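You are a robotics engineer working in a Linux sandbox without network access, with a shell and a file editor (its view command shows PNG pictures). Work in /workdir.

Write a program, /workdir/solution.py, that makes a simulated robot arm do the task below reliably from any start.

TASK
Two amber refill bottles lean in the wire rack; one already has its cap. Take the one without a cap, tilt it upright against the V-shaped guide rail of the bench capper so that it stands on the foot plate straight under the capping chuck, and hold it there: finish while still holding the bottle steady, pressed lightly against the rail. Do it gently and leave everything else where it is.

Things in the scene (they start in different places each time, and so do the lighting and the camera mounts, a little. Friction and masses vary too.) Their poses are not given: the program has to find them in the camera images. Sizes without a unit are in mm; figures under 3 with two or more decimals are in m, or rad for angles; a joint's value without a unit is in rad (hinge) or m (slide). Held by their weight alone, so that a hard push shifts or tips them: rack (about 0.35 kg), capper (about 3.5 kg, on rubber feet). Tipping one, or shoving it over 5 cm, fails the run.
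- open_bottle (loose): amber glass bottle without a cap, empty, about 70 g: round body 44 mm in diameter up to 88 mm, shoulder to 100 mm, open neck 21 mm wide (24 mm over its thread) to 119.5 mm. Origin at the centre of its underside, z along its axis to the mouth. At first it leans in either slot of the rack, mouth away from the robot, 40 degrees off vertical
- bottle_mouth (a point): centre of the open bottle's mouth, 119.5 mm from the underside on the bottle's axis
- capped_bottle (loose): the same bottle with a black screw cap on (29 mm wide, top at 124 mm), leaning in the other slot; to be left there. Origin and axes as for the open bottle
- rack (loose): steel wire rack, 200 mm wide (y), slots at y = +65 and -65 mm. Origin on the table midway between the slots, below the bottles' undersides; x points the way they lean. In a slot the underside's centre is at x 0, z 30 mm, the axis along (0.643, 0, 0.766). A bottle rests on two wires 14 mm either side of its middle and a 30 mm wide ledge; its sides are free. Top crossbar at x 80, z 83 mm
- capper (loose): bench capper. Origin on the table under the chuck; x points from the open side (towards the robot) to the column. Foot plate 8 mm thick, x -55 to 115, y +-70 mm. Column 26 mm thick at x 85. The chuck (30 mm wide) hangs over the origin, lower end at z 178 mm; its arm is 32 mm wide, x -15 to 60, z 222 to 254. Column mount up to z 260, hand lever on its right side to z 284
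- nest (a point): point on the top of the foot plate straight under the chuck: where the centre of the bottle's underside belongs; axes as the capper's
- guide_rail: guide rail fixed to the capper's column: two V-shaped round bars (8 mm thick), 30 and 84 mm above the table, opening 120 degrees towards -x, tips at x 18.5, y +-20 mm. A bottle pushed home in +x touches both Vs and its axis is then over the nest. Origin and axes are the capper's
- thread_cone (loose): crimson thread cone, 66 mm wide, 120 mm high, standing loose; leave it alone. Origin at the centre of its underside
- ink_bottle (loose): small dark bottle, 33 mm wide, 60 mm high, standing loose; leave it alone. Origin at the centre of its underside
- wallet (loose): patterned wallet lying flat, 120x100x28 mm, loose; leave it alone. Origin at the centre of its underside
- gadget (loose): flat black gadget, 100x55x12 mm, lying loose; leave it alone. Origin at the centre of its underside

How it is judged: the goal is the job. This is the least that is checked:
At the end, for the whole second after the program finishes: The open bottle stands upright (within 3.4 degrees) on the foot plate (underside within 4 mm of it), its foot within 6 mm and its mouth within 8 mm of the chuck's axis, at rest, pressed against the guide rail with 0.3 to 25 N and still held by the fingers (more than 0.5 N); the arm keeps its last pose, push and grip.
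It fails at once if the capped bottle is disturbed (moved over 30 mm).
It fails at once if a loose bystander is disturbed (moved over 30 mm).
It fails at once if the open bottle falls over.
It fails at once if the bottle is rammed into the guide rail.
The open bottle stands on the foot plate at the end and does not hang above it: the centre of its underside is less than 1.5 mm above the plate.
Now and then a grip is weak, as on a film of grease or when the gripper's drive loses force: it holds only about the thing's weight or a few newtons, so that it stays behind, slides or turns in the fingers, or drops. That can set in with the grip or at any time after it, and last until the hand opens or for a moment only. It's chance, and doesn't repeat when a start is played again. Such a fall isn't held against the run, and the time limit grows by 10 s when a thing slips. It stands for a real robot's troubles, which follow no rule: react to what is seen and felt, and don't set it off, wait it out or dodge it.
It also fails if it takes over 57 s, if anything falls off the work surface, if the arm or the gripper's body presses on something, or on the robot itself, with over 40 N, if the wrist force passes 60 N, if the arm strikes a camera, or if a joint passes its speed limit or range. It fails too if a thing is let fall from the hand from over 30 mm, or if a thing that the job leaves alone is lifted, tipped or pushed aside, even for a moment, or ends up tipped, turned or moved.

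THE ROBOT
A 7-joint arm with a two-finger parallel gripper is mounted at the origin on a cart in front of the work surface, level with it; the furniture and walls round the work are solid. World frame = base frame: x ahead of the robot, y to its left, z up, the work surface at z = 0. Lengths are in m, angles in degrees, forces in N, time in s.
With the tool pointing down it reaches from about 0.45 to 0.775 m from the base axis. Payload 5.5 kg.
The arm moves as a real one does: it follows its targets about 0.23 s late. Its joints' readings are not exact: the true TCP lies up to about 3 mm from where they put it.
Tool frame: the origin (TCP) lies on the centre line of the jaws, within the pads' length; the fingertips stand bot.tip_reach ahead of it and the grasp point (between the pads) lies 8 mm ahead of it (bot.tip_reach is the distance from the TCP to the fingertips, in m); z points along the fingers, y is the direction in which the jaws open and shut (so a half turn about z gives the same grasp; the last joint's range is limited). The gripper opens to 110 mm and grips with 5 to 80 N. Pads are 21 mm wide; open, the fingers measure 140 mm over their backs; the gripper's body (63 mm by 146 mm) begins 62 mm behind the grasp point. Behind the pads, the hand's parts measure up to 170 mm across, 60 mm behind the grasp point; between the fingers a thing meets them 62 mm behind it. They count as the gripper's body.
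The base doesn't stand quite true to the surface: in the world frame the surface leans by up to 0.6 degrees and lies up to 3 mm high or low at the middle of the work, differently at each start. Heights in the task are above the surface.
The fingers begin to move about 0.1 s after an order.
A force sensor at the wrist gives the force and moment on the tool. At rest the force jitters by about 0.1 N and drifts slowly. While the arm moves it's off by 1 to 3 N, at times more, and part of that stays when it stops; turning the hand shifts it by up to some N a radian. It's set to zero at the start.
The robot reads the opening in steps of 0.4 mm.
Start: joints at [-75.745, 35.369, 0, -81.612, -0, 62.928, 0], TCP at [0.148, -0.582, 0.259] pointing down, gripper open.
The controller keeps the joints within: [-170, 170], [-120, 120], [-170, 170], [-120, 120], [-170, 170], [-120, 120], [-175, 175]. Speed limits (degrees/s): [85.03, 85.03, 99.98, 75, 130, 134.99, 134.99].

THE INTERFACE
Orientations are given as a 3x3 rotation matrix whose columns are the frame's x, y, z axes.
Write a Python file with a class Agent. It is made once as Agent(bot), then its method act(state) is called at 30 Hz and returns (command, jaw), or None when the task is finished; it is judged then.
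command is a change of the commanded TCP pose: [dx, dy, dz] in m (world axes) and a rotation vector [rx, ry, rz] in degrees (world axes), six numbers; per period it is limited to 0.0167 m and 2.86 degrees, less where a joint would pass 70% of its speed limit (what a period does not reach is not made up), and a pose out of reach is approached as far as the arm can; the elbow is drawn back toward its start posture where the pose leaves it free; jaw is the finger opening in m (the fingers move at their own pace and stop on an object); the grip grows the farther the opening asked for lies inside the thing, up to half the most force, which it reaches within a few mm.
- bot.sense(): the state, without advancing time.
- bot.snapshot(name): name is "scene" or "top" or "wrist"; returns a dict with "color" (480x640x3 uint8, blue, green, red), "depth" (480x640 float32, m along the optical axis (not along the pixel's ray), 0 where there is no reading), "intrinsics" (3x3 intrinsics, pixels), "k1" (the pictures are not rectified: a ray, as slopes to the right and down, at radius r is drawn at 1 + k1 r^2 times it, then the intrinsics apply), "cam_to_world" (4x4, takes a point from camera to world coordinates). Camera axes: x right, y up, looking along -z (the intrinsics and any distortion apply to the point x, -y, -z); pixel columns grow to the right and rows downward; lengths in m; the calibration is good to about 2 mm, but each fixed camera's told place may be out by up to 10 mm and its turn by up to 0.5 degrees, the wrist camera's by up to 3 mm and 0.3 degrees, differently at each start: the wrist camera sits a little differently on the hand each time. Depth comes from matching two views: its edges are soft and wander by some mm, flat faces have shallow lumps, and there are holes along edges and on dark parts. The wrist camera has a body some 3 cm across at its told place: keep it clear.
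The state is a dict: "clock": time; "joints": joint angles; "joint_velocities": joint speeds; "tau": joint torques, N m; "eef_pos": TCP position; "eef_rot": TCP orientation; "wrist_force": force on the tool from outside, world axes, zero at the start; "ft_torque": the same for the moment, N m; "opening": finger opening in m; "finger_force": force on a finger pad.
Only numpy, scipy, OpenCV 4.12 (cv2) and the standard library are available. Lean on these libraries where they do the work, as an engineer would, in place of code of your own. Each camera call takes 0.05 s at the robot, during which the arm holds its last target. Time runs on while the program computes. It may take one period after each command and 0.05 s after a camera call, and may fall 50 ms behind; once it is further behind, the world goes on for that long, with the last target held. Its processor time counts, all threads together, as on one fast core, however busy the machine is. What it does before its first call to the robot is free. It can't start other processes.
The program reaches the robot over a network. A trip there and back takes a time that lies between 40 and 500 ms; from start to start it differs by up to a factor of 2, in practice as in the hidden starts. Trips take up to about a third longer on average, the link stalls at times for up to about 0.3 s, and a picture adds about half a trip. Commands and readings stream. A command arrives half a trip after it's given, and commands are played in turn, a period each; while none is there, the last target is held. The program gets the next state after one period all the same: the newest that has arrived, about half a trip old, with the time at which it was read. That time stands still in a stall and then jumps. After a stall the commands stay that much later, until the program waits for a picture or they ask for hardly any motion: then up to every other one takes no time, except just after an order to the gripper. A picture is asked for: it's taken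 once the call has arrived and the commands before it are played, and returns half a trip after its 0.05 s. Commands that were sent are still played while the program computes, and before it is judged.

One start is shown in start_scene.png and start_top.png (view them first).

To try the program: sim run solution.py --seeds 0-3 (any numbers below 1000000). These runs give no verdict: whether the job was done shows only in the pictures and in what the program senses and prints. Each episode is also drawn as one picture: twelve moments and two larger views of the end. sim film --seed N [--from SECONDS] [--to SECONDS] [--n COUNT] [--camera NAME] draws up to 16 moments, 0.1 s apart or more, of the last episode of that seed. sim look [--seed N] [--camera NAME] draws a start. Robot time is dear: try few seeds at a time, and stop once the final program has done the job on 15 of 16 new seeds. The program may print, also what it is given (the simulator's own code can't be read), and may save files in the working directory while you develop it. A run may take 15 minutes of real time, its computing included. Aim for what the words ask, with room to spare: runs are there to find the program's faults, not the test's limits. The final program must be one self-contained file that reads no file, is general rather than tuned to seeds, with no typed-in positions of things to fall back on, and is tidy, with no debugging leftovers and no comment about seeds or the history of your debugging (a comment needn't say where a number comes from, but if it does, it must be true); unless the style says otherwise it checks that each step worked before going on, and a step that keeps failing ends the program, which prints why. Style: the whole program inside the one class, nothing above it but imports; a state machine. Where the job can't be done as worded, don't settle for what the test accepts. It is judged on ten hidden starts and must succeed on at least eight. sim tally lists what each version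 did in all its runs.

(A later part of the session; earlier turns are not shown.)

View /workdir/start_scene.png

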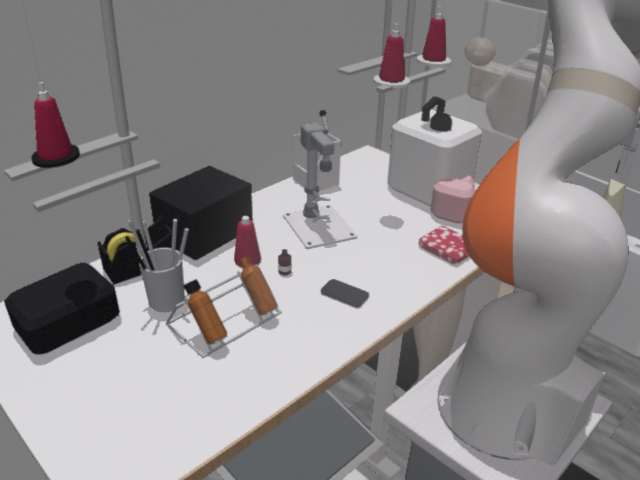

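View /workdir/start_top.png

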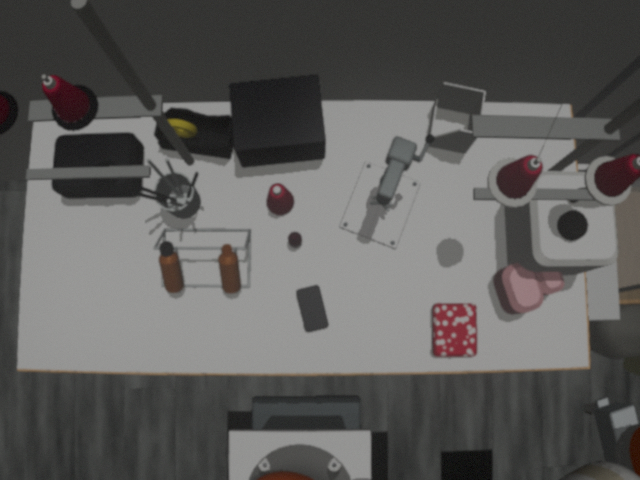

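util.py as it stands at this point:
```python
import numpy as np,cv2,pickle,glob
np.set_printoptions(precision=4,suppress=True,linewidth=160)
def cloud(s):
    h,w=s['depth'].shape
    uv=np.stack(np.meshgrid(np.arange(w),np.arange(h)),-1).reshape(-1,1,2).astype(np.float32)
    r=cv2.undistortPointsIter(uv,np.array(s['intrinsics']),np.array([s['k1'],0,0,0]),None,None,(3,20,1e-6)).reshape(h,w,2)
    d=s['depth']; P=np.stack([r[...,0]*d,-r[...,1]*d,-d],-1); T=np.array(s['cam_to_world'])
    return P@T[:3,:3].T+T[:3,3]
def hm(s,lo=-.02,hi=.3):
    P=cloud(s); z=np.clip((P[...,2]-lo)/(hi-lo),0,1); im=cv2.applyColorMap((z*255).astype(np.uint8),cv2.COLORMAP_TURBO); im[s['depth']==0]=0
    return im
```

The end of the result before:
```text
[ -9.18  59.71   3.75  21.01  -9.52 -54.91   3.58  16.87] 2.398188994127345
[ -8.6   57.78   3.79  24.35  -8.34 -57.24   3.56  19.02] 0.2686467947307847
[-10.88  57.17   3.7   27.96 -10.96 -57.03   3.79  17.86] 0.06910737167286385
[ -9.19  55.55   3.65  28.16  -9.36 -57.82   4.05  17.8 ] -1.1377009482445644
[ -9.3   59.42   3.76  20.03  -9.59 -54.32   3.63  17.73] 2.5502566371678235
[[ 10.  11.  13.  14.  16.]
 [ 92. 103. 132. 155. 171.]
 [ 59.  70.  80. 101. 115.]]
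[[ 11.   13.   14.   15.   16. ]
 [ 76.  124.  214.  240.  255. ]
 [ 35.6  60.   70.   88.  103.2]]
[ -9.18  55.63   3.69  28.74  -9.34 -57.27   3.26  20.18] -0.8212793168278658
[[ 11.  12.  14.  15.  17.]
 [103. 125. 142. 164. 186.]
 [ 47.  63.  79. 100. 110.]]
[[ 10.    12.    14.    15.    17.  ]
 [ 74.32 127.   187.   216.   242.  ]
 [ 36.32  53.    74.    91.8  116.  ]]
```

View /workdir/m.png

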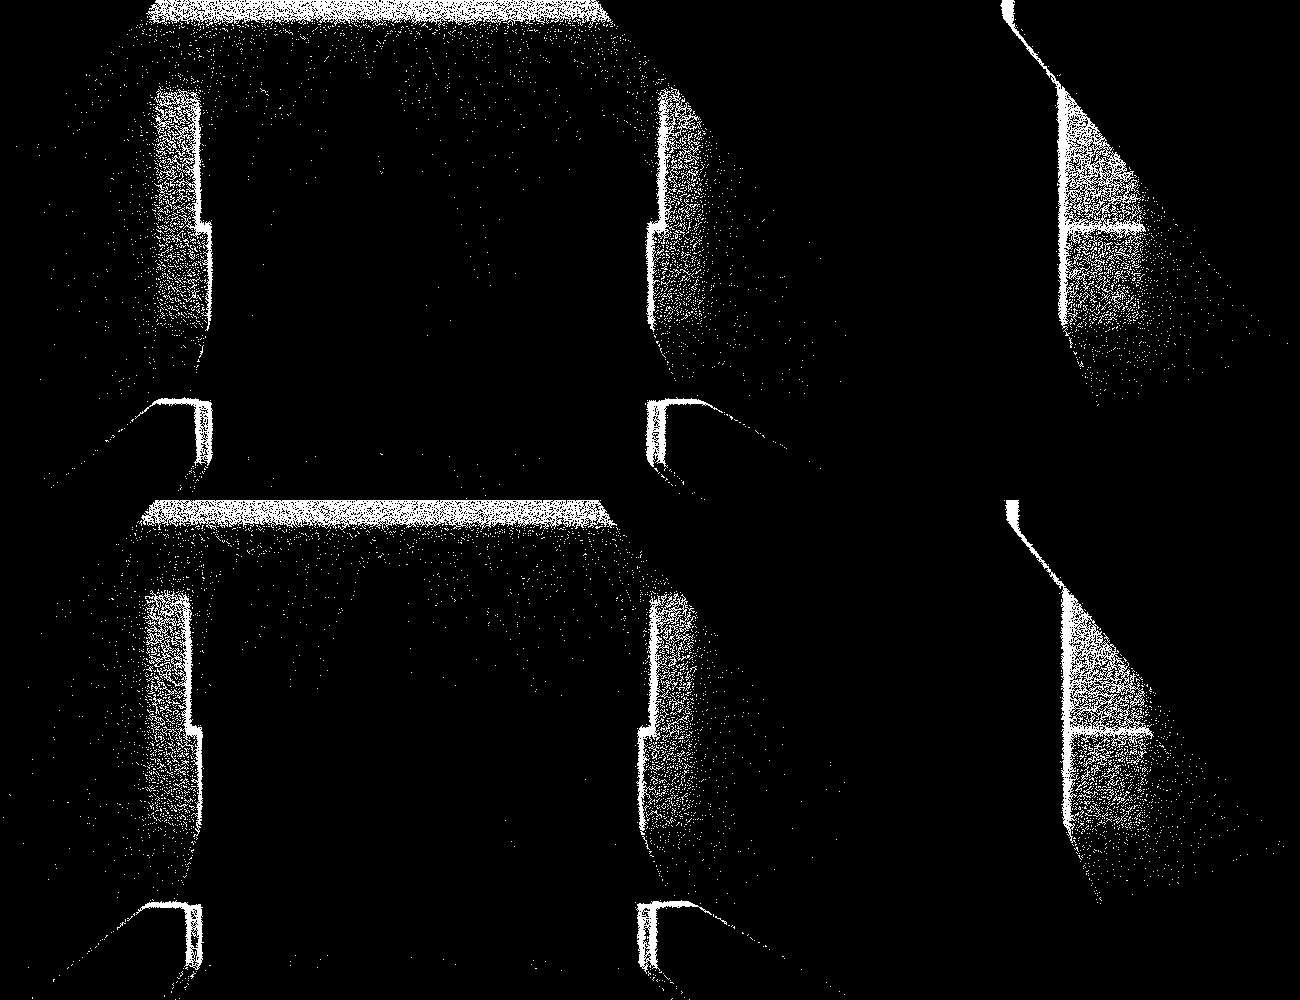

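```bash
cd /workdir; cat > t2.py <<'E'
from util import *
import time
from scipy.optimize import least_squares
PROF=np.array([[0,0],[0,22],[88,22],[100,10.5],[119.5,11.5],[119.5,8]])*1e-3
def segd(p,line):
    a,d=line[:-1],np.diff(line,axis=0); r=p[:,None]-a
    t=np.clip((r*d).sum(-1)/(d*d).sum(-1),0,1)
    return np.linalg.norm(r-t[...,None]*d,axis=-1).min(1)
def sr(P,f,a):
    s=(P-f)@a; return np.c_[s,np.linalg.norm(P-f-np.outer(s,a),axis=1)]
def fit(P,c,a,sc):
    def un(x):
        b=x[3:]/np.linalg.norm(x[3:]); return x[:3]-.05*b,b
    r=least_squares(lambda x:np.r_[segd(sr(P,*un(x)),PROF),np.linalg.norm(x[3:])-.05],np.r_[c,a*.05],loss='soft_l1',f_scale=sc,max_nfev=30)
    return r.cost,*un(r.x),np.median(r.fun)
ims=[]
for f in sorted(glob.glob('d/p*'))+sorted(glob.glob('d/q*')):
  d=pickle.load(open(f,'rb'))
  for k in('top','r1'):
    if k not in d: continue
    s=d[k];P=cloud(s);hsv=cv2.cvtColor(s['color'],cv2.COLOR_BGR2HSV)
    am=cv2.inRange(hsv,(7,80,25),(20,255,255))
    m=((am>0)&(s['depth']>0)&(P[...,2]>.012)&(P[...,2]<.16))
    m=cv2.erode(cv2.morphologyEx(m.astype(np.uint8),cv2.MORPH_CLOSE,np.ones((3,3))),np.ones((3,3) if k=='top' else (5,5)))
    n,l,stt,_=cv2.connectedComponentsWithStats(m)
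    for i in range(1,n):
        if stt[i,4]<100: continue
        A=P[(l==i)&(s['depth']>0)];Q=A[::max(1,len(A)//400)];c=Q.mean(0);ax=np.linalg.svd(Q-c,full_matrices=False)[2][0];v=c-s['cam_to_world'][:3,3];c=c+.016*v/np.linalg.norm(v)
        t=time.time();rs=sorted([fit(Q,c,a,.001) for a in(ax,-ax,np.array([0,0,1.]))],key=lambda r:r[0]);r=rs[0]
        q=sr(A,r[1],r[2])
        print(k,len(A),[round(x[0]*1e3,2) for x in rs],r[1],r[2],np.degrees(np.arccos(r[2][2])).round(1),np.degrees(np.arctan2(r[2][1],r[2][0])).round(1),round(r[3]*1e3,2),np.percentile(q[:,0],[1,99]),round(time.time()-t,3))
        if k=='r1':
            im=np.zeros((240,1200,3),np.uint8);im[np.clip(q[:,1]*8e3,0,239).astype(int),np.clip(q[:,0]*8e3+80,0,1199).astype(int)]=255
            cv2.polylines(im,[(PROF*8e3+[80,0]).astype(np.int32)],0,(0,0,255));ims.append(im)
cv2.imwrite('m.png',np.vstack(ims))
E
python3 t2.py
```

View /workdir/m.png

```text
top 566 [np.float64(0.55), np.float64(0.55), np.float64(0.64)] [0.4981 0.174  0.0258] [0.5975 0.1957 0.7777] 39.0 18.1 1.29 [0.0015 0.1039] 0.219
top 646 [np.float64(0.87), np.float64(0.87), np.float64(1.24)] [0.4518 0.2942 0.0283] [0.6318 0.2426 0.7362] 42.6 21.0 1.63 [0.0097 0.1185] 0.308
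top 587 [np.float64(0.68), np.float64(0.68), np.float64(1.15)] [0.4632 0.1054 0.0359] [0.6433 0.0381 0.7647] 40.1 3.4 1.45 [0.0128 0.1167] 0.226
top 503 [np.float64(0.52), np.float64(0.52), np.float64(0.61)] [0.478  0.2384 0.0346] [ 0.6109 -0.0421  0.7906] 37.8 -3.9 1.42 [0.0121 0.1036] 0.181
top 601 [np.float64(0.76), np.float64(0.76), np.float64(1.23)] [0.4646 0.0951 0.028 ] [0.5946 0.0971 0.7982] 37.0 9.3 1.49 [0.0019 0.1159] 0.257
top 532 [np.float64(0.57), np.float64(0.57), np.float64(0.65)] [0.4424 0.2204 0.0268] [0.6148 0.1057 0.7816] 38.6 9.8 1.37 [0.0108 0.104 ] 0.165
top 642 [np.float64(0.76), np.float64(0.76), np.float64(1.11)] [0.4929 0.1252 0.0407] [0.6246 0.2213 0.7489] 41.5 19.5 1.54 [0.0059 0.1171] 0.386
top 549 [np.float64(0.69), np.float64(0.69), np.float64(0.83)] [0.453  0.2561 0.0348] [0.5625 0.1154 0.8187] 35.0 11.6 1.6 [0.0041 0.108 ] 0.166
top 566 [np.float64(0.55), np.float64(0.55), np.float64(0.64)] [0.4981 0.174  0.0258] [0.5975 0.1957 0.7777] 39.0 18.1 1.29 [0.0015 0.1039] 0.206
top 646 [np.float64(0.87), np.float64(0.87), np.float64(1.24)] [0.4518 0.2942 0.0283] [0.6318 0.2426 0.7362] 42.6 21.0 1.63 [0.0097 0.1185] 0.29
r1 11755 [np.float64(0.1), np.float64(0.68), np.float64(1.82)] [0.4601 0.2887 0.0301] [0.6115 0.2117 0.7624] 40.3 19.1 0.42 [0.0076 0.1193] 0.26
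r1 9135 [np.float64(0.05), np.float64(0.17), np.float64(0.76)] [0.5026 0.1654 0.0301] [0.6125 0.2123 0.7614] 40.4 19.1 0.37 [0.0072 0.0986] 0.19
top 642 [np.float64(0.76), np.float64(0.76), np.float64(1.11)] [0.4929 0.1252 0.0407] [0.6246 0.2213 0.7489] 41.5 19.5 1.54 [0.0059 0.1171] 0.38
top 549 [np.float64(0.69), np.float64(0.69), np.float64(0.83)] [0.453  0.2561 0.0348] [0.5625 0.1154 0.8187] 35.0 11.6 1.6 [0.0041 0.108 ] 0.159
r1 11501 [np.float64(0.13), np.float64(0.68), np.float64(1.96)] [0.4877 0.1252 0.0343] [0.6062 0.1994 0.7699] 39.7 18.2 0.43 [0.0089 0.1194] 0.192
r1 8339 [np.float64(0.04), np.float64(0.15), np.float64(0.78)] [0.4466 0.249  0.0359] [0.6125 0.1934 0.7664] 40.0 17.5 0.29 [0.0081 0.098 ] 0.145
```

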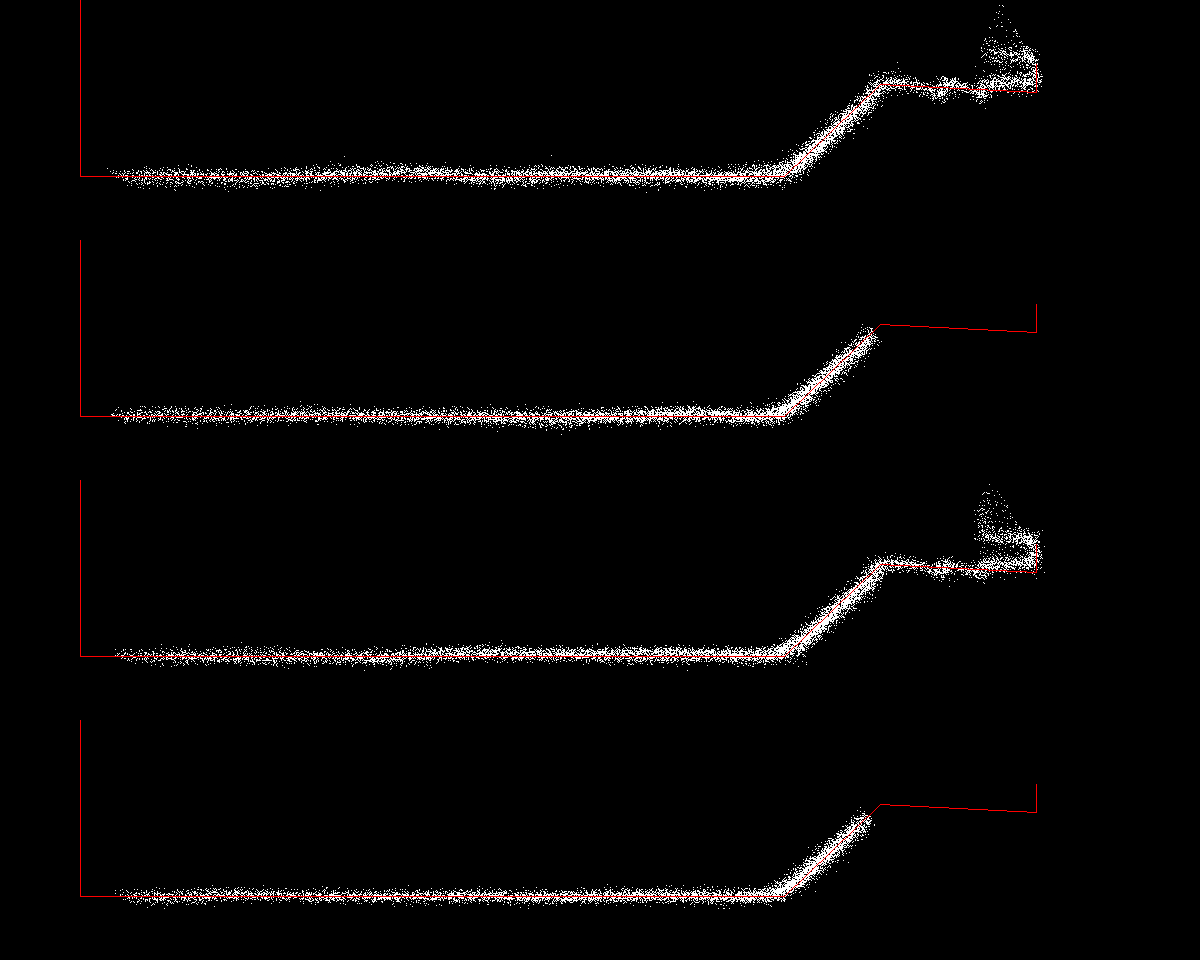

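```bash
cd /workdir; cat > solution.py <<'E'
import cv2
import numpy as np
from scipy.optimize import least_squares
from scipy.spatial.transform import Rotation


class Agent:
    """Takes the open bottle from the rack and holds it upright in the capper's guide rail.

    A state machine: each state is a generator that yields once per control period and
    returns the name of the next state.  Units are m, rad, N and s.

    A hand pose is (x, y, z, yaw, roll, tilt): the TCP and the ZXY Euler angles of the hand,
    all zero when it points down with the camera on its far side.
    A bottle pose is (foot, axis): the centre of the underside and the direction to the mouth.
    """

    class Failure(Exception):
        """The job cannot go on."""

    class GripLost(Exception):
        """The fingers no longer hold the bottle's body."""

    PERIOD = 1 / 30
    UP = np.array([0.0, 0.0, 1.0])

    # Arm and hand
    SHOULDER = np.array([0.0, 0.0, 0.36])
    WRIST_TO_TCP = 0.2625
    SPAN = (0.419, 0.79)          # shoulder-to-wrist distances that keep the elbow in its range
    LANE_SPAN = 0.43              # long moves run close to the base, inside the clutter
    LANE_HEIGHT = 0.15
    MAX_TWIST = np.radians(150)   # hand yaw off the radial direction
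    POINT_DOWN = Rotation.from_euler("y", np.pi)
    GRASP_POINT = np.array([0.0, 0.0, 0.008])
    JAW_WIDE, JAW_READY, JAW_GRIP = 0.11, 0.07, 0.034

    # Bottle: outline as (height, radius)
    OUTLINE = np.array([[0, 0], [0, 22], [88, 22], [100, 10.5], [119.5, 11.5], [119.5, 8]]) / 1000
    RADIUS = 0.022
    GRIP_HEIGHT = 0.049           # puts the fingers midway between the two Vs

    # Capper, in its own frame
    PLATE_CENTRE, PLATE_HALF, PLATE_TOP = np.array([0.03, 0.0]), np.array([0.085, 0.07]), 0.008
    ARM_TOP = 0.254
    STANDOFF = np.array([-0.022, 0.0, 0.012])   # where the foot waits, from the nest

    # Contact
    LAND_FORCE, PRESS_FORCE, BUMP_FORCE = 1.5, 5.0, 12.0

    MAX_VISITS = 5

    def __init__(self, bot):
        self.bot = bot
        self.state = None            # newest robot state
        self.target = None           # commanded hand pose
        self.jaw = self.JAW_WIDE
        self.rays = {}               # per camera: each pixel's ray at unit depth
        self.mount = None            # told pose of the wrist camera in the tool frame
        self.mount_shift = np.zeros(3)
        self.clutter = None          # obstacle points other than the capper and the open bottle
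        self.capper = None           # (origin, rotation matrix)
        self.bottle = None           # open bottle's pose in the world, when not held
        self.held = None             # open bottle's pose in the tool frame, when held
        self.grasp = None            # (hover pose, grasp pose)
        self.place_yaw = None
        self.machine = self.run()

    def act(self, state):
        self.state = state
        if self.target is None:
            self.target = self.measured_pose()
        before = self.target.copy()
        if next(self.machine, "finished") == "finished":
            return None
        turn = (self.rotation(self.target) * self.rotation(before).inv()).as_rotvec(degrees=True)
        return np.r_[self.target[:3] - before[:3], turn], self.jaw

    def run(self):
        name, visits = "survey", {}
        try:
            while name != "done":
                visits[name] = visits.get(name, 0) + 1
                if visits[name] > self.MAX_VISITS:
                    raise self.Failure("this step keeps failing")
                self.report(name)
                try:
                    name = yield from getattr(self, "state_" + name)()
                except self.GripLost:
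                    self.report("the grip gave way")
                    name = "assess"
            self.report("done: the bottle is held upright against the rail")
        except self.Failure as failure:
            self.report(f"giving up in '{name}': {failure}")

    def report(self, text):
        print(f"{self.state['clock']:5.1f} s  {text}")

    # ------------------------------------------------------------------ states

    def state_survey(self):
        """Finds the capper, the open bottle and the clutter from above."""
        self.calibrate_wrist_camera()
        view = self.look("top")
        self.capper = self.find_capper_arm(view)
        self.bottle = self.find_open_bottle(view)
        yield
        if self.capper is None or self.bottle is None:
            self.report("the capper or the open bottle is not seen")
            return "survey"
        self.clutter = self.find_clutter(view)
        return "view_capper"

    def state_view_capper(self):
        """Measures the foot plate from close by, on the way to the rack."""
        self.jaw = self.JAW_READY
        origin = self.capper[0]
        pose = self.lane_pose(np.arctan2(origin[1], origin[0]), tilt=np.radians(-17), height=0.13)
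        yield from self.travel(self.route(pose), speed=0.35)
        capper = self.fit_capper(self.look("wrist"))
        if capper is None:
            self.report("the foot plate is not recognised")
            return "view_capper"
        self.capper = capper
        return "approach"

    def state_approach(self):
        """Hovers by the bottle and measures it from close by."""
        self.jaw = self.JAW_READY
        hover, _ = self.plan_grasp()
        yield from self.travel(self.route(hover), speed=0.3)
        self.bottle = self.find_open_bottle(self.look("wrist"))
        if self.bottle is None:
            self.report("the open bottle is not where it was expected")
            return "search"
        self.grasp = self.plan_grasp()
        return "grasp" if self.separation(self.target, self.grasp[0]) < 0.04 else "approach"

    def state_grasp(self):
        """Moves the fingers round the bottle and closes them."""
        hover, grasp = self.grasp
        above = grasp + 0.6 * (hover - grasp)
        arrived = yield from self.travel(self.line(self.target, above, grasp), speed=0.06)
        if arrived:
            for self.jaw in np.linspace(self.JAW_READY, self.JAW_GRIP, 22):
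                yield
            yield from self.wait_until(self.gripping, 1.0)
        if not (arrived and self.gripping()):
            self.report("the fingers did not close on the bottle")
            return "release"
        self.held = self.to_tool(self.bottle, self.target)
        return "lift"

    def state_lift(self):
        """Lifts the bottle just clear and checks that it came along."""
        away = self.UP + 0.5 * (self.UP - self.bottle[1])
        pose = self.within_reach(self.shifted(self.target, 0.02 * away / np.linalg.norm(away)))
        yield from self.travel(self.line(self.target, pose), speed=0.05)
        if self.measure_held(self.look("wrist")) > 0.004:
            self.report("the bottle did not follow the hand")
            return "assess"
        return "carry"

    def state_carry(self):
        """Carries the bottle to just before the rail, tilting it upright on the way in."""
        path = self.plan_placement()
        arrived = yield from self.travel(path, speed=0.2)
        if not arrived:
            raise self.Failure("the bottle or the hand bumped into something")
        return "align"

    def state_align(self):
        """Measures bottle and capper in one picture and brings the foot next to the nest."""
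        view = self.look("wrist")
        print('moved', self.measure_held(view))
        capper = self.fit_capper(view)
        print(self.capper, capper, self.held)
        self.capper = capper or self.capper
        yield from self.travel(self.line(self.target, self.nest_pose([-0.003, 0, 0.003])), speed=0.04)
        view = self.look("wrist")
        print('moved', self.measure_held(view), self.fit_capper(view), self.held)
        return "land"

    def state_land(self):
        yield from self.wait(0.4)
        f0 = self.state["wrist_force"].copy()
        for i in range(150):
            if (self.state["wrist_force"] - f0)[2] > 1: break
            self.target = self.shifted(self.target, -self.UP * 0.002 / 30); yield
        yield from self.wait(1.2)
        for i in range(150):
            if (self.state["wrist_force"] - f0)[2] < 2: break
            self.target = self.shifted(self.target, self.UP * 0.0007 / 30); yield
        yield from self.wait(1.0)
        ex = self.capper[1][:, 0]
        for i in range(200):
            if (self.state["wrist_force"] - f0) @ ex < -3: break
            self.target = self.shifted(self.target, ex * 0.002 / 30); yield
        yield from self.wait(1.5)
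        view = self.look("wrist")
        print('moved', self.measure_held(view), self.fit_capper(view), self.held)
        return "done"

    def state_assess(self):
        yield from self.wait(1)
        self.look("wrist"); self.look("top")
        raise self.Failure("todo")
    state_release = state_search = state_assess

    # ------------------------------------------------------------------ poses

    def rotation(self, pose):
        return Rotation.from_euler("ZXY", pose[..., 3:]) * self.POINT_DOWN

    def make_pose(self, position, matrix):
        angles = (Rotation.from_matrix(matrix) * self.POINT_DOWN.inv()).as_euler("ZXY")
        azimuth = np.arctan2(position[1], position[0])
        angles[0] = azimuth + (angles[0] - azimuth + np.pi) % (2 * np.pi) - np.pi
        return np.r_[position, angles]

    def measured_pose(self):
        return self.make_pose(self.state["eef_pos"], self.state["eef_rot"])

    @staticmethod
    def shifted(pose, shift):
        return np.r_[pose[:3] + shift, pose[3:]]

    @staticmethod
    def separation(a, b):
        """Distance between hand poses, a turn counting as its arc at 0.2 m."""
        step = b - a
        return np.maximum(np.linalg.norm(step[..., :3], axis=-1), 0.2 * np.linalg.norm(step[..., 3:], axis=-1))

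    def to_tool(self, bottle, pose):
        back = self.rotation(pose).inv()
        return back.apply(bottle[0] - pose[:3]), back.apply(bottle[1])

    def to_world(self, held, pose):
        rotation = self.rotation(pose)
        return pose[:3] + rotation.apply(held[0]), rotation.apply(held[1])

    def wrist(self, pose):
        """The wrist's centre, from the shoulder."""
        return pose[..., :3] - self.WRIST_TO_TCP * self.rotation(pose).apply(self.UP) - self.SHOULDER

    def reach_margin(self, poses):
        """How far the worst of the poses lies inside the arm's range; negative outside."""
        wrist = self.wrist(poses)
        span = np.linalg.norm(wrist, axis=-1)
        twist = np.abs(poses[..., 3] - np.arctan2(wrist[..., 1], wrist[..., 0]))
        return min(span.min() - self.SPAN[0], self.SPAN[1] - span.max(), self.MAX_TWIST - twist.max())

    def within_reach(self, pose):
        """The pose, pushed outwards if the elbow would fold too far."""
        wrist = self.wrist(pose)
        span = np.linalg.norm(wrist)
        return self.shifted(pose, wrist * (max(span, self.SPAN[0]) / span - 1))

    def lane_pose(self, azimuth, tilt=0.0, height=LANE_HEIGHT):
        rise = height + self.WRIST_TO_TCP * np.cos(tilt) - self.SHOULDER[2]
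        radius = np.sqrt(self.LANE_SPAN ** 2 - rise ** 2) - self.WRIST_TO_TCP * np.sin(tilt)
        return np.array([radius * np.cos(azimuth), radius * np.sin(azimuth), height, azimuth, 0.0, tilt])

    def upright_pose(self, foot, yaw):
        """The hand pose that stands the held bottle on a point, square to the foot plate."""
        side = [-np.sin(yaw), np.cos(yaw), 0.0]
        rotation, _ = Rotation.align_vectors([self.capper[1][:, 2], side], [self.held[1], [0, 1, 0]],
                                             weights=[np.inf, 1])
        return self.make_pose(foot - rotation.apply(self.held[0]), rotation.as_matrix())

    def nest_pose(self, offset, yaw=None):
        origin, axes = self.capper
        foot = origin + axes @ (self.PLATE_TOP * self.UP + offset)
        return self.upright_pose(foot, self.place_yaw if yaw is None else yaw)

    # ------------------------------------------------------------------ planning

    @staticmethod
    def line(*poses):
        return np.vstack([np.linspace(a, b, 12) for a, b in zip(poses, poses[1:])])

    def arc(self, *poses):
        """A path along which the wrist swings round the shoulder, so the elbow stays in range."""
        poses = np.array(poses)
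        wrist = self.wrist(poses)
        span = np.linalg.norm(wrist, axis=1)
        polar = np.c_[span, np.arctan2(wrist[:, 1], wrist[:, 0]), np.arcsin(wrist[:, 2] / span), poses[:, 3:]]
        path = self.line(*polar)
        span, azimuth, elevation = path[:, :3].T.copy()
        wrist = span[:, None] * np.c_[np.cos(elevation) * np.cos(azimuth), np.cos(elevation) * np.sin(azimuth),
                                      np.sin(elevation)]
        path[:, :3] = self.SHOULDER + wrist + self.WRIST_TO_TCP * self.rotation(path).apply(self.UP)
        return path

    def route(self, goal):
        """A path from the present target to the goal; a long one follows the lane."""
        if self.separation(self.target, goal) < 0.08:
            return self.arc(self.target, goal)
        start, end = (np.arctan2(pose[1], pose[0]) for pose in (self.target, goal))
        ramp = np.clip((end - start) / 2, -0.08, 0.08)
        via = [self.lane_pose(start + ramp, height=max(self.LANE_HEIGHT, self.target[2])),
               self.lane_pose(end - ramp, height=max(self.LANE_HEIGHT, goal[2]))]
        return self.arc(self.target, *via, goal)

    def capper_points(self):
        """Points on the capper's chuck, arm, column and lever."""
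        boxes = [((-0.015, -0.015, 0.178), (0.015, 0.015, 0.222)), ((-0.015, -0.016, 0.222), (0.06, 0.016, 0.254)),
                 ((0.06, -0.02, 0.0), (0.11, 0.02, 0.26)), ((0.05, -0.07, 0.22), (0.12, -0.02, 0.284))]
        points = [np.stack(np.meshgrid(*np.linspace(low, high, 5).T), -1).reshape(-1, 3) for low, high in boxes]
        return self.capper[0] + np.vstack(points) @ self.capper[1].T

    def clearance(self, poses, opening):
        """Least distance from the hand, its camera and the wrist to any known obstacle."""
        finger = opening / 2 + 0.0075
        centres = np.array([[0, finger, -0.017], [0, -finger, -0.017], [0, 0, -0.092], [0, 0, -0.165],
                            [0, 0, -0.265], self.mount[:3, 3]])
        halves = np.array([[0.011, 0.008, 0.038], [0.011, 0.008, 0.038], [0.032, 0.085, 0.04], [0.045, 0.045, 0.035],
                           [0.07, 0.07, 0.065], [0.016, 0.016, 0.016]])
        obstacles = np.vstack([self.clutter, self.capper_points()])
        least = 0.05
        for pose, axes in zip(poses, self.rotation(poses).as_matrix()):
            local = (obstacles - pose[:3]) @ axes
            local = local[np.all(np.abs(local - [0, 0, -0.15]) < [0.13, 0.13, 0.22], axis=1)]
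            least = self.box_distance(local[:, None] - centres, halves).min(initial=least)
        return least

    def plan_grasp(self):
        """Chooses (hover pose, grasp pose).

        The fingers slant towards the bottle's foot, so that with the bottle upright the hand
        comes down at that slant: clear of the table, with the camera short of the chuck.
        """
        foot, axis = self.bottle
        if axis[2] > 0.95:
            yaws = np.arctan2(foot[1], foot[0]) + np.radians(np.arange(-90, 91, 15))
        else:
            yaws = [np.arctan2(axis[1], axis[0])]
        best, best_score = None, -np.inf
        for yaw in yaws:
            front = np.cross([-np.sin(yaw), np.cos(yaw), 0.0], axis)
            front /= np.linalg.norm(front)
            side = np.cross(axis, front)
            for slant in (35, 38, 42, 28, 20):
                along = np.cos(np.radians(slant)) * front - np.sin(np.radians(slant)) * axis
                axes = np.column_stack([np.cross(side, along), side, along])
                grasp = self.make_pose(foot + self.GRIP_HEIGHT * axis - axes @ self.GRASP_POINT, axes)
                if self.reach_margin(grasp) < 0:
                    continue
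                hover = self.within_reach(self.shifted(grasp, -0.07 * along))
                path = np.linspace(hover, grasp, 3)
                room = self.clearance(path, self.JAW_READY)
                score = min(room, 0.012) + min(self.reach_margin(grasp), 0.006) - 0.0002 * abs(slant - 35)
                if room > 0 and score > best_score:
                    best, best_score = (hover, grasp), score
        if best is None:
            raise self.Failure("there is no clear grasp within reach")
        return best

    def plan_placement(self):
        """Chooses the hand's yaw at the nest and returns the path to the stand-off."""
        facing = np.arctan2(self.capper[1][1, 0], self.capper[1][0, 0])
        best, best_score = None, -np.inf
        for turn in np.radians([0, -10, 10, -20, 20, -30, 30]):
            ends = np.array([self.nest_pose(offset, facing + turn) for offset in (self.STANDOFF, np.zeros(3))])
            if self.reach_margin(ends) < 0.002:
                continue
            path = self.route(ends[0])
            room = self.clearance(np.vstack([path[-11::2], ends[1]]), 2 * self.RADIUS)
            score = min(room, 0.025) - 0.01 * abs(turn)
            print(round(np.degrees(turn)), round(room, 4), round(self.reach_margin(ends), 4))
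            if room > 0.005 and score > best_score:
                best, best_score, self.place_yaw = path, score, facing + turn
        return best

    # ------------------------------------------------------------------ motion

    def gripping(self):
        return abs(self.state["opening"] - 2 * self.RADIUS) < 0.003 and self.state["finger_force"] > 0.5

    def wait(self, seconds):
        for _ in range(round(seconds / self.PERIOD)):
            yield

    def wait_until(self, condition, seconds):
        for _ in range(round(seconds / self.PERIOD)):
            if condition():
                return True
            yield
        return condition()

    def travel(self, path, speed):
        """Follows a path smoothly and waits for the arm.  Returns False if it bumped into something."""
        ticks = np.r_[0, np.cumsum(self.separation(path[:-1], path[1:]) + 1e-9)] / (speed * self.PERIOD)
        window = np.hanning(15)
        samples = np.arange(1 - len(window), ticks[-1] + len(window))
        stream = np.column_stack([np.convolve(np.interp(samples, ticks, column), window / window.sum(), "valid")
                                  for column in path.T])
        rest = self.state["wrist_force"].copy()
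        for self.target in stream:
            yield
            if self.held is not None and not self.gripping():
                raise self.GripLost
            if np.linalg.norm(self.state["wrist_force"] - rest) > self.BUMP_FORCE:
                return False
        ok = yield from self.wait_until(lambda: self.separation(self.measured_pose(), self.target) < 0.0004, 1.5)
        if not ok: print('LAG', self.measured_pose() - self.target)
        return True

    # ------------------------------------------------------------------ vision

    def look(self, camera):
        """Takes a picture: world points, masks of valid and of amber pixels, and the camera's place."""
        shot = self.bot.snapshot(camera)
        depth, pose = shot["depth"], np.array(shot["cam_to_world"], float)
        if camera not in self.rays:
            pixels = np.mgrid[:depth.shape[1], :depth.shape[0]].T.astype(np.float32)
            slopes = cv2.undistortPoints(pixels.reshape(-1, 1, 2), np.array(shot["intrinsics"], float),
                                         np.array([shot["k1"], 0, 0, 0])).reshape(pixels.shape)
            self.rays[camera] = np.dstack([slopes[..., 0], -slopes[..., 1], -np.ones_like(depth)])
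        view = {"camera": camera, "told": pose.copy()}
        if camera == "wrist" and self.mount is not None:
            tool = pose @ np.linalg.inv(self.mount)
            pose[:3, 3] += tool[:3, :3] @ self.mount_shift
            view["hand"] = self.make_pose(tool[:3, 3], tool[:3, :3])
        spread = cv2.morphologyEx(depth, cv2.MORPH_GRADIENT, np.ones((3, 3), np.uint8))
        amber = cv2.inRange(cv2.cvtColor(shot["color"], cv2.COLOR_BGR2HSV), (7, 80, 25), (20, 255, 255))
        view.update(points=cv2.transform(self.rays[camera] * depth[..., None], pose[:3]), eye=pose[:3, 3],
                    valid=depth > 0, smooth=(depth > 0) & (spread < 0.025 * depth), amber=amber > 0)
        return view

    def calibrate_wrist_camera(self):
        """Finds the camera's sideways mounting error from the open pads, which lie symmetrically."""
        view = self.look("wrist")
        tool = np.eye(4)
        tool[:3, :3], tool[:3, 3] = self.state["eef_rot"], self.state["eef_pos"]
        self.mount = np.linalg.inv(tool) @ view["told"]
        x, y, z = ((view["points"][view["valid"]] - tool[:3, 3]) @ tool[:3, :3]).T
        pads = (np.abs(x) < 0.005) & (z > 0) & (z < 0.014) & (np.abs(np.abs(y) - self.state["opening"] / 2) < 0.006)
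        faces = y[pads & (y > 0)], y[pads & (y < 0)]
        if min(map(len, faces)) > 30:
            self.mount_shift[1] = -(np.median(faces[0]) + np.median(faces[1])) / 2

    @staticmethod
    def blobs(mask, least):
        count, labels, stats, _ = cv2.connectedComponentsWithStats(mask.astype(np.uint8))
        return [labels == i for i in range(1, count) if stats[i, cv2.CC_STAT_AREA] >= least]

    @staticmethod
    def box_distance(offsets, half):
        """Signed distance to a box, given offsets from its centre."""
        over = np.abs(offsets) - half
        return np.linalg.norm(np.maximum(over, 0), axis=-1) + np.minimum(over.max(axis=-1), 0)

    @staticmethod
    def cylindrical(points, bottle):
        """(height, radius) of points about a bottle's axis."""
        offsets = points - bottle[0]
        height = offsets @ bottle[1]
        return np.c_[height, np.linalg.norm(offsets - np.outer(height, bottle[1]), axis=1)]

    def bottle_distance(self, points, bottle):
        edges = np.diff(self.OUTLINE, axis=0)
        offsets = self.cylindrical(points, bottle)[:, None] - self.OUTLINE[:-1]
        along = np.clip((offsets * edges).sum(-1) / (edges * edges).sum(-1), 0, 1)
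        return np.linalg.norm(offsets - along[..., None] * edges, axis=-1).min(axis=1)

    def fit_bottle(self, points, centre, axis):
        """Fits the bottle's surface to points, from a guess.  Returns (mean misfit, bottle pose)."""
        across = np.linalg.svd(axis[None])[2][1:]

        def unpack(x):
            direction = axis + x[3:] @ across / 0.05
            direction /= np.linalg.norm(direction)
            return centre + x[:3] - self.GRIP_HEIGHT * direction, direction

        fit = least_squares(lambda x: self.bottle_distance(points, unpack(x)), np.zeros(5), x_scale=0.01,
                            loss="soft_l1", f_scale=0.001, ftol=1e-4, max_nfev=25)
        return fit.fun.mean(), unpack(fit.x)

    def find_open_bottle(self, view, expected=None):
        """The pose of the bottle whose neck shows amber all the way up, or None."""
        close = view["camera"] == "wrist"
        height = view["points"][..., 2]
        mask = (view["amber"] & view["valid"] & (height > 0.01) & (height < 0.24)).astype(np.uint8)
        mask = cv2.morphologyEx(mask, cv2.MORPH_CLOSE, np.ones((3, 3), np.uint8))
        mask = cv2.erode(mask, np.ones((5, 5) if close else (3, 3), np.uint8))
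        best, best_length = None, 0.111
        for blob in self.blobs(mask, 1500 if close else 120):
            points = view["points"][blob & view["valid"]].astype(float)
            sample = points[::1 + len(points) // (600 if close else 300)]
            centre = sample.mean(axis=0)
            _, spread, directions = np.linalg.svd(sample - centre, full_matrices=False)
            if spread[0] / np.sqrt(len(sample)) > 0.05:
                continue
            centre += 0.016 * (centre - view["eye"]) / np.linalg.norm(centre - view["eye"])
            guesses = [(centre, directions[0]), (centre, -directions[0]), (centre - 0.03 * self.UP, self.UP)]
            if expected is not None:
                guesses.insert(0, (expected[0] + self.GRIP_HEIGHT * expected[1], expected[1]))
            fits = []
            for guess in guesses:
                fits.append(self.fit_bottle(sample, *guess))
                if fits[-1][0] < 0.0007:
                    break
            misfit, bottle = min(fits, key=lambda fit: fit[0])
            length = np.percentile(self.cylindrical(points, bottle)[:, 0], 99)
            print('  blob', view["camera"], len(points), len(fits), round(misfit * 1e3, 2), round(length, 4), bottle[0].round(4), bottle[1].round(3))
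            if misfit < (0.0015 if close else 0.0035) and length > best_length:
                best, best_length = bottle, length
        return best

    def measure_held(self, view):
        """Updates the bottle's pose in the hand and returns how far its foot or mouth has moved there."""
        expected = self.to_world(self.held, view["hand"])
        seen = self.find_open_bottle(view, expected)
        if seen is None:
            return np.inf
        self.held = self.to_tool(seen, view["hand"])
        shift = seen[0] - expected[0]
        return max(np.linalg.norm(shift), np.linalg.norm(shift + self.OUTLINE[-1, 0] * (seen[1] - expected[1])))

    def find_capper_arm(self, view):
        """A rough capper pose from the narrow bar that its arm and column mount make from above."""
        points = view["points"]
        level = view["valid"] & (np.abs(points[..., 2] - self.ARM_TOP) < 0.022)
        level = cv2.morphologyEx(level.astype(np.uint8), cv2.MORPH_CLOSE, np.ones((3, 3), np.uint8))
        level = cv2.morphologyEx(level, cv2.MORPH_OPEN, np.ones((7, 7), np.uint8))
        best, best_error = None, 0.045
        for blob in self.blobs(level, 300):
            top = points[blob & view["smooth"]].astype(float)
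            if len(top) < 100 or top[:, 2].std() > 0.008:
                continue
            centre = top[:, :2].mean(axis=0)
            ahead = np.linalg.svd(top[:, :2] - centre, full_matrices=False)[2][0]
            ahead *= np.sign(ahead @ centre)
            low, high = np.percentile((top[:, :2] - centre) @ np.array([ahead, [-ahead[1], ahead[0]]]).T, [1, 99], axis=0)
            error = np.abs(high - low - [0.12, 0.04]).sum()
            print('  arm', centre.round(3), (high - low).round(3), top[:, 2].std().round(4), np.degrees(np.arctan2(ahead[1], ahead[0])).round(1))
            if error < best_error:
                origin = np.r_[centre + (low[0] + 0.015) * ahead, 0.0]
                best = origin, Rotation.from_euler("z", np.arctan2(ahead[1], ahead[0])).as_matrix()
                best_error = error
        return best

    def fit_capper(self, view):
        """Refines the capper's pose from the step between table and foot plate, or returns None."""
        origin, axes = self.capper
        clear = cv2.erode((~view["amber"]).astype(np.uint8), np.ones((15, 15), np.uint8)) > 0
        points = (view["points"][::2, ::2][(view["smooth"] & clear)[::2, ::2]] - origin) @ axes
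        outside = self.box_distance(points[:, :2] - self.PLATE_CENTRE, self.PLATE_HALF)
        keep = (outside < 0.06) & (np.abs(points[:, 2]) < 0.025)
        points, outside = points[keep], outside[keep]
        if min((outside > 0.02).sum(), (outside < -0.02).sum()) < 200:
            return None

        # Table and plate are parallel planes, one plate's thickness apart.
        design = np.c_[points[:, :2], np.ones(len(points))]
        plane = np.array([0, 0, np.median(points[outside > 0.02, 2])])
        for tolerance in (0.003, 0.002, 0.0015):
            height = points[:, 2] - design @ plane
            on_plate = height > self.PLATE_TOP / 2
            level = points[:, 2] - self.PLATE_TOP * on_plate
            flat = np.abs(level - design @ plane) < tolerance
            plane = np.linalg.lstsq(design[flat], level[flat], rcond=None)[0]
        xy, sign = points[flat, :2], np.where(on_plate[flat], 1.0, -1.0)

        def overhang(x, chosen):
            cos, sin = np.cos(x[2] / 0.1), np.sin(x[2] / 0.1)
            local = (xy[chosen] - x[:2]) @ np.array([[cos, -sin], [sin, cos]])
            return sign[chosen] * self.box_distance(local - self.PLATE_CENTRE, self.PLATE_HALF)

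        # Plate points belong inside its outline and table points outside.
        x = np.zeros(3)
        for band, count in ((0.03, 2000), (0.006, 3000)):
            chosen = np.flatnonzero(np.abs(overhang(x, slice(None))) < band)
            chosen = chosen[::1 + len(chosen) // count]
            if len(chosen) < 100:
                return None
            x = least_squares(lambda x: np.maximum(overhang(x, chosen) + band / 3, 0), x, x_scale=0.01,
                              loss="soft_l1", f_scale=band / 3, ftol=1e-5, max_nfev=30).x
        wrong = np.mean(overhang(x, chosen) > 0.002)
        print('  plate', len(chosen), wrong, x, plane)
        if wrong > 0.05:
            return None
        normal = np.array([-plane[0], -plane[1], 1.0])
        turn, _ = Rotation.align_vectors([normal, [np.cos(x[2] / 0.1), np.sin(x[2] / 0.1), 0]], [self.UP, [1, 0, 0]],
                                         weights=[np.inf, 1])
        return origin + axes @ np.r_[x[:2], plane @ [x[0], x[1], 1]], axes @ turn.as_matrix()

    def find_clutter(self, view):
        """Points on what stands on the table in front of the robot, but for the capper and the open bottle."""
        points = view["points"][view["smooth"]].astype(float)
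        points = points[(points[:, 2] > 0.018) & (points[:, 0] > 0.28) & (np.hypot(*points[:, :2].T) < 0.9)]
        local = (points - self.capper[0]) @ self.capper[1]
        points = points[self.box_distance(local[:, :2] - self.PLATE_CENTRE, self.PLATE_HALF) > 0]
        points = points[self.bottle_distance(points, self.bottle) > 0.015]
        return points[np.unique(np.floor(points / 0.012), axis=0, return_index=True)[1]]
E
cat > dev.py <<'E'
import pickle, time, numpy as np
np.set_printoptions(precision=4,suppress=True,linewidth=200)
ns={}; exec(compile(open('/workdir/solution.py').read(),'solution.py','exec'),ns)
class Bot:
    def __init__(s,b,a): s.b=b; s.a=a; s.tip_reach=b.tip_reach
    def sense(s): return s.b.sense()
    def snapshot(s,n):
        r=s.b.snapshot(n); s.a.shots.append((n,s.a.state['clock'],r,s.a.capper,s.a.held)); return r
class Agent(ns['Agent']):
    def __init__(s,bot):
        s.shots=[]; s.log=[]; s.msgs=[]; super().__init__(Bot(bot,s))
    def report(s,t): s.msgs.append((s.state['clock'],t)); super().report(t)
    def act(s,st):
        r=super().act(st); s.log.append((st,s.target.copy(),s.jaw))
        if r is None or (st['clock']>56 and not hasattr(s,'sv')):
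            s.sv=1; n=f'd/r{time.time():.2f}.pkl'; print(n)
            J=np.array([l[0]['joints'] for l in s.log]); print('joints',J.min(0).round(0),J.max(0).round(0))
            pickle.dump(dict(shots=s.shots,log=s.log,msgs=s.msgs,capper=s.capper,held=s.held,clutter=s.clutter),open(n,'wb'))
        return r
E
cat > off.py <<'E'
from util import *
from solution import Agent
import time
for f in sorted(glob.glob('d/p*'))+sorted(glob.glob('d/q*')):
    d=pickle.load(open(f,'rb'))
    class B:
        def snapshot(s,n): return d[s.k if n=='wrist' else n]
    b=B(); a=Agent(b); b.k='wrist' if 'wrist' in d else 'c1'; a.state=d['st'] if 'st' in d else d['c1_st']; a.target=a.measured_pose()
    t=time.time(); a.calibrate_wrist_camera(); v=a.look('top'); a.capper=a.find_capper_arm(v); a.bottle=a.find_open_bottle(v); a.clutter=a.find_clutter(v)
    print(a.mount_shift,a.capper[0],len(a.clutter),time.time()-t)
    if 'c1' in d:
        c0=a.capper
        for b.k in('c1','c2'):
            a.capper=c0;t=time.time();c=a.fit_capper(a.look('wrist'));print(c[0],c[1][:,2],np.degrees(np.arctan2(c[1][1,0],c[1][0,0])),time.time()-t)
        a.capper=c
    t=time.time();h,g=a.plan_grasp();print(h,g,time.time()-t); a.held=a.to_tool(a.bottle,g); a.target=g; t=time.time();a.plan_placement();print(time.time()-t)
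E
python3 off.py
```

```text
  arm [ 0.653 -0.201] [0.112 0.038] 0.0041 -15.3
  blob top 566 3 1.5 0.1035 [0.4981 0.1742 0.0261] [0.6   0.192 0.777]
  blob top 646 3 1.96 0.1187 [0.4519 0.2942 0.0281] [0.626 0.25  0.739]
[ 0.     -0.0026  0.    ] [ 0.6074 -0.1883  0.    ] 3158 0.6830439567565918
[ 0.4667  0.3001  0.1404  0.3793 -0.     -0.2202] [ 0.481   0.3058  0.0721  0.3793 -0.     -0.2202] 0.023498058319091797
10 0.0205 0.0033
-20 0.0189 0.012
20 0.0187 0.0194
-30 0.0174 0.033
30 0.0174 0.0433
0.05391669273376465
  arm [ 0.678 -0.195] [0.111 0.037] 0.0042 -24.3
  arm [ 0.572 -0.558] [0.049 0.037] 0.0033 -99.3
  blob top 587 3 1.66 0.1165 [0.4632 0.1049 0.0362] [0.649 0.044 0.76 ]
  blob top 503 3 1.74 0.1043 [0.4778 0.2393 0.0341] [ 0.606 -0.058  0.793]
[ 0.     -0.0001  0.    ] [ 0.635  -0.1761  0.    ] 3679 0.707890510559082
[ 0.4755  0.1058  0.149   0.0675  0.     -0.2522] [ 0.493   0.1069  0.0812  0.0675  0.     -0.2522] 0.01690220832824707
0 0.0228 0.0224
-10 0.0215 0.0357
10 0.0205 0.0184
-20 0.0189 0.0573
20 0.0187 0.0242
-30 0.0174 0.0854
30 0.0174 0.0391
0.0735619068145752
  arm [ 0.643 -0.227] [0.115 0.04 ] 0.0043 -20.6
  arm [ 0.573 -0.564] [0.049 0.044] 0.0036 -22.7
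  blob top 601 3 1.92 0.117 [0.4636 0.0977 0.0271] [0.598 0.055 0.8  ]
  blob top 532 3 1.71 0.1049 [0.4419 0.2206 0.026 ] [0.613 0.098 0.784]
[ 0.     -0.0004  0.    ] [ 0.5956 -0.2092  0.    ] 3294 0.566303014755249
[ 0.4752  0.0991  0.1418  0.091  -0.     -0.2638] [ 0.4908  0.1001  0.074   0.091  -0.     -0.2638] 0.011190652847290039
-10 0.0152 0.0022
-20 0.0127 0.017
20 0.0123 0.0124
-30 0.0111 0.0394
30 0.0111 0.0331
0.0402376651763916
  arm [ 0.664 -0.194] [0.113 0.036] 0.0043 -5.4
  arm [ 0.577 -0.556] [0.053 0.048] 0.0048 27.7
  blob top 642 3 1.79 0.1191 [0.4929 0.1227 0.0389] [0.6   0.255 0.759]
  blob top 549 3 1.93 0.1076 [0.4536 0.2556 0.035 ] [0.559 0.125 0.82 ]
[0.     0.0006 0.    ] [ 0.6189 -0.1902  0.    ] 4508 0.5697345733642578
[ 0.5045  0.1276  0.1516  0.4019  0.     -0.2503] [ 0.5204  0.1344  0.0838  0.4019  0.     -0.2503] 0.015387296676635742
0 0.0228 0.0147
-10 0.0215 0.0078
10 0.0205 0.0308
-20 0.0189 0.0106
20 0.0187 0.0546
-30 0.0174 0.023
30 0.0164 0.0845
0.08595991134643555
  arm [ 0.653 -0.201] [0.112 0.038] 0.0041 -15.3
  blob top 566 3 1.5 0.1035 [0.4981 0.1742 0.0261] [0.6   0.192 0.777]
  blob top 646 3 1.96 0.1187 [0.4519 0.2942 0.0281] [0.626 0.25  0.739]
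[ 0.     -0.0026  0.    ] [ 0.6074 -0.1883  0.    ] 3158 0.47765135765075684
  plate 1174 0.0 [ 0.0046 -0.0135  0.0048] [-0.0055 -0.0036 -0.0003]
[ 0.6083 -0.2025 -0.0003] [0.0063 0.002  1.    ] -12.547188260916966 0.052572011947631836
  plate 2789 0.0 [ 0.0048 -0.0155  0.0049] [-0.0058 -0.0091 -0.0003]
[ 0.608  -0.2045 -0.0002] [0.008  0.0072 0.9999] -12.531523734042294 0.08585119247436523
[ 0.4667  0.3001  0.1404  0.3793 -0.     -0.2202] [ 0.481   0.3058  0.0721  0.3793 -0.     -0.2202] 0.01952195167541504
0 0.0228 0.0041
-10 0.0215 0.0031
10 0.0205 0.0147
-20 0.0189 0.012
20 0.0187 0.0341
-30 0.0174 0.0298
30 0.0174 0.0606
0.044898033142089844
  arm [ 0.664 -0.194] [0.113 0.036] 0.0043 -5.4
  arm [ 0.577 -0.556] [0.053 0.048] 0.0048 27.7
  blob top 642 3 1.79 0.1191 [0.4929 0.1227 0.0389] [0.6   0.255 0.759]
  blob top 549 3 1.93 0.1076 [0.4536 0.2556 0.035 ] [0.559 0.125 0.82 ]
[0.     0.0004 0.    ] [ 0.6189 -0.1902  0.    ] 4508 0.5662896633148193
  plate 1183 0.0 [-0.0082  0.0004 -0.0027] [0.0021 0.0076 0.0038]
[ 0.6108 -0.189   0.0038] [-0.0028 -0.0073  1.    ] -6.957547179233904 0.06067848205566406
  plate 2937 0.0 [-0.0087 -0.0012 -0.0022] [0.0009 0.002  0.0033]
[ 0.6102 -0.1906  0.0033] [-0.0011 -0.0019  1.    ] -6.682937303358517 0.08452272415161133
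[ 0.5045  0.1276  0.1516  0.4019  0.     -0.2503] [ 0.5204  0.1344  0.0838  0.4019  0.     -0.2503] 0.016641616821289062
0 0.0228 0.0047
10 0.0205 0.02
-20 0.0189 0.0025
20 0.0187 0.0433
-30 0.0174 0.0159
30 0.0147 0.0728
0.05726122856140137
```

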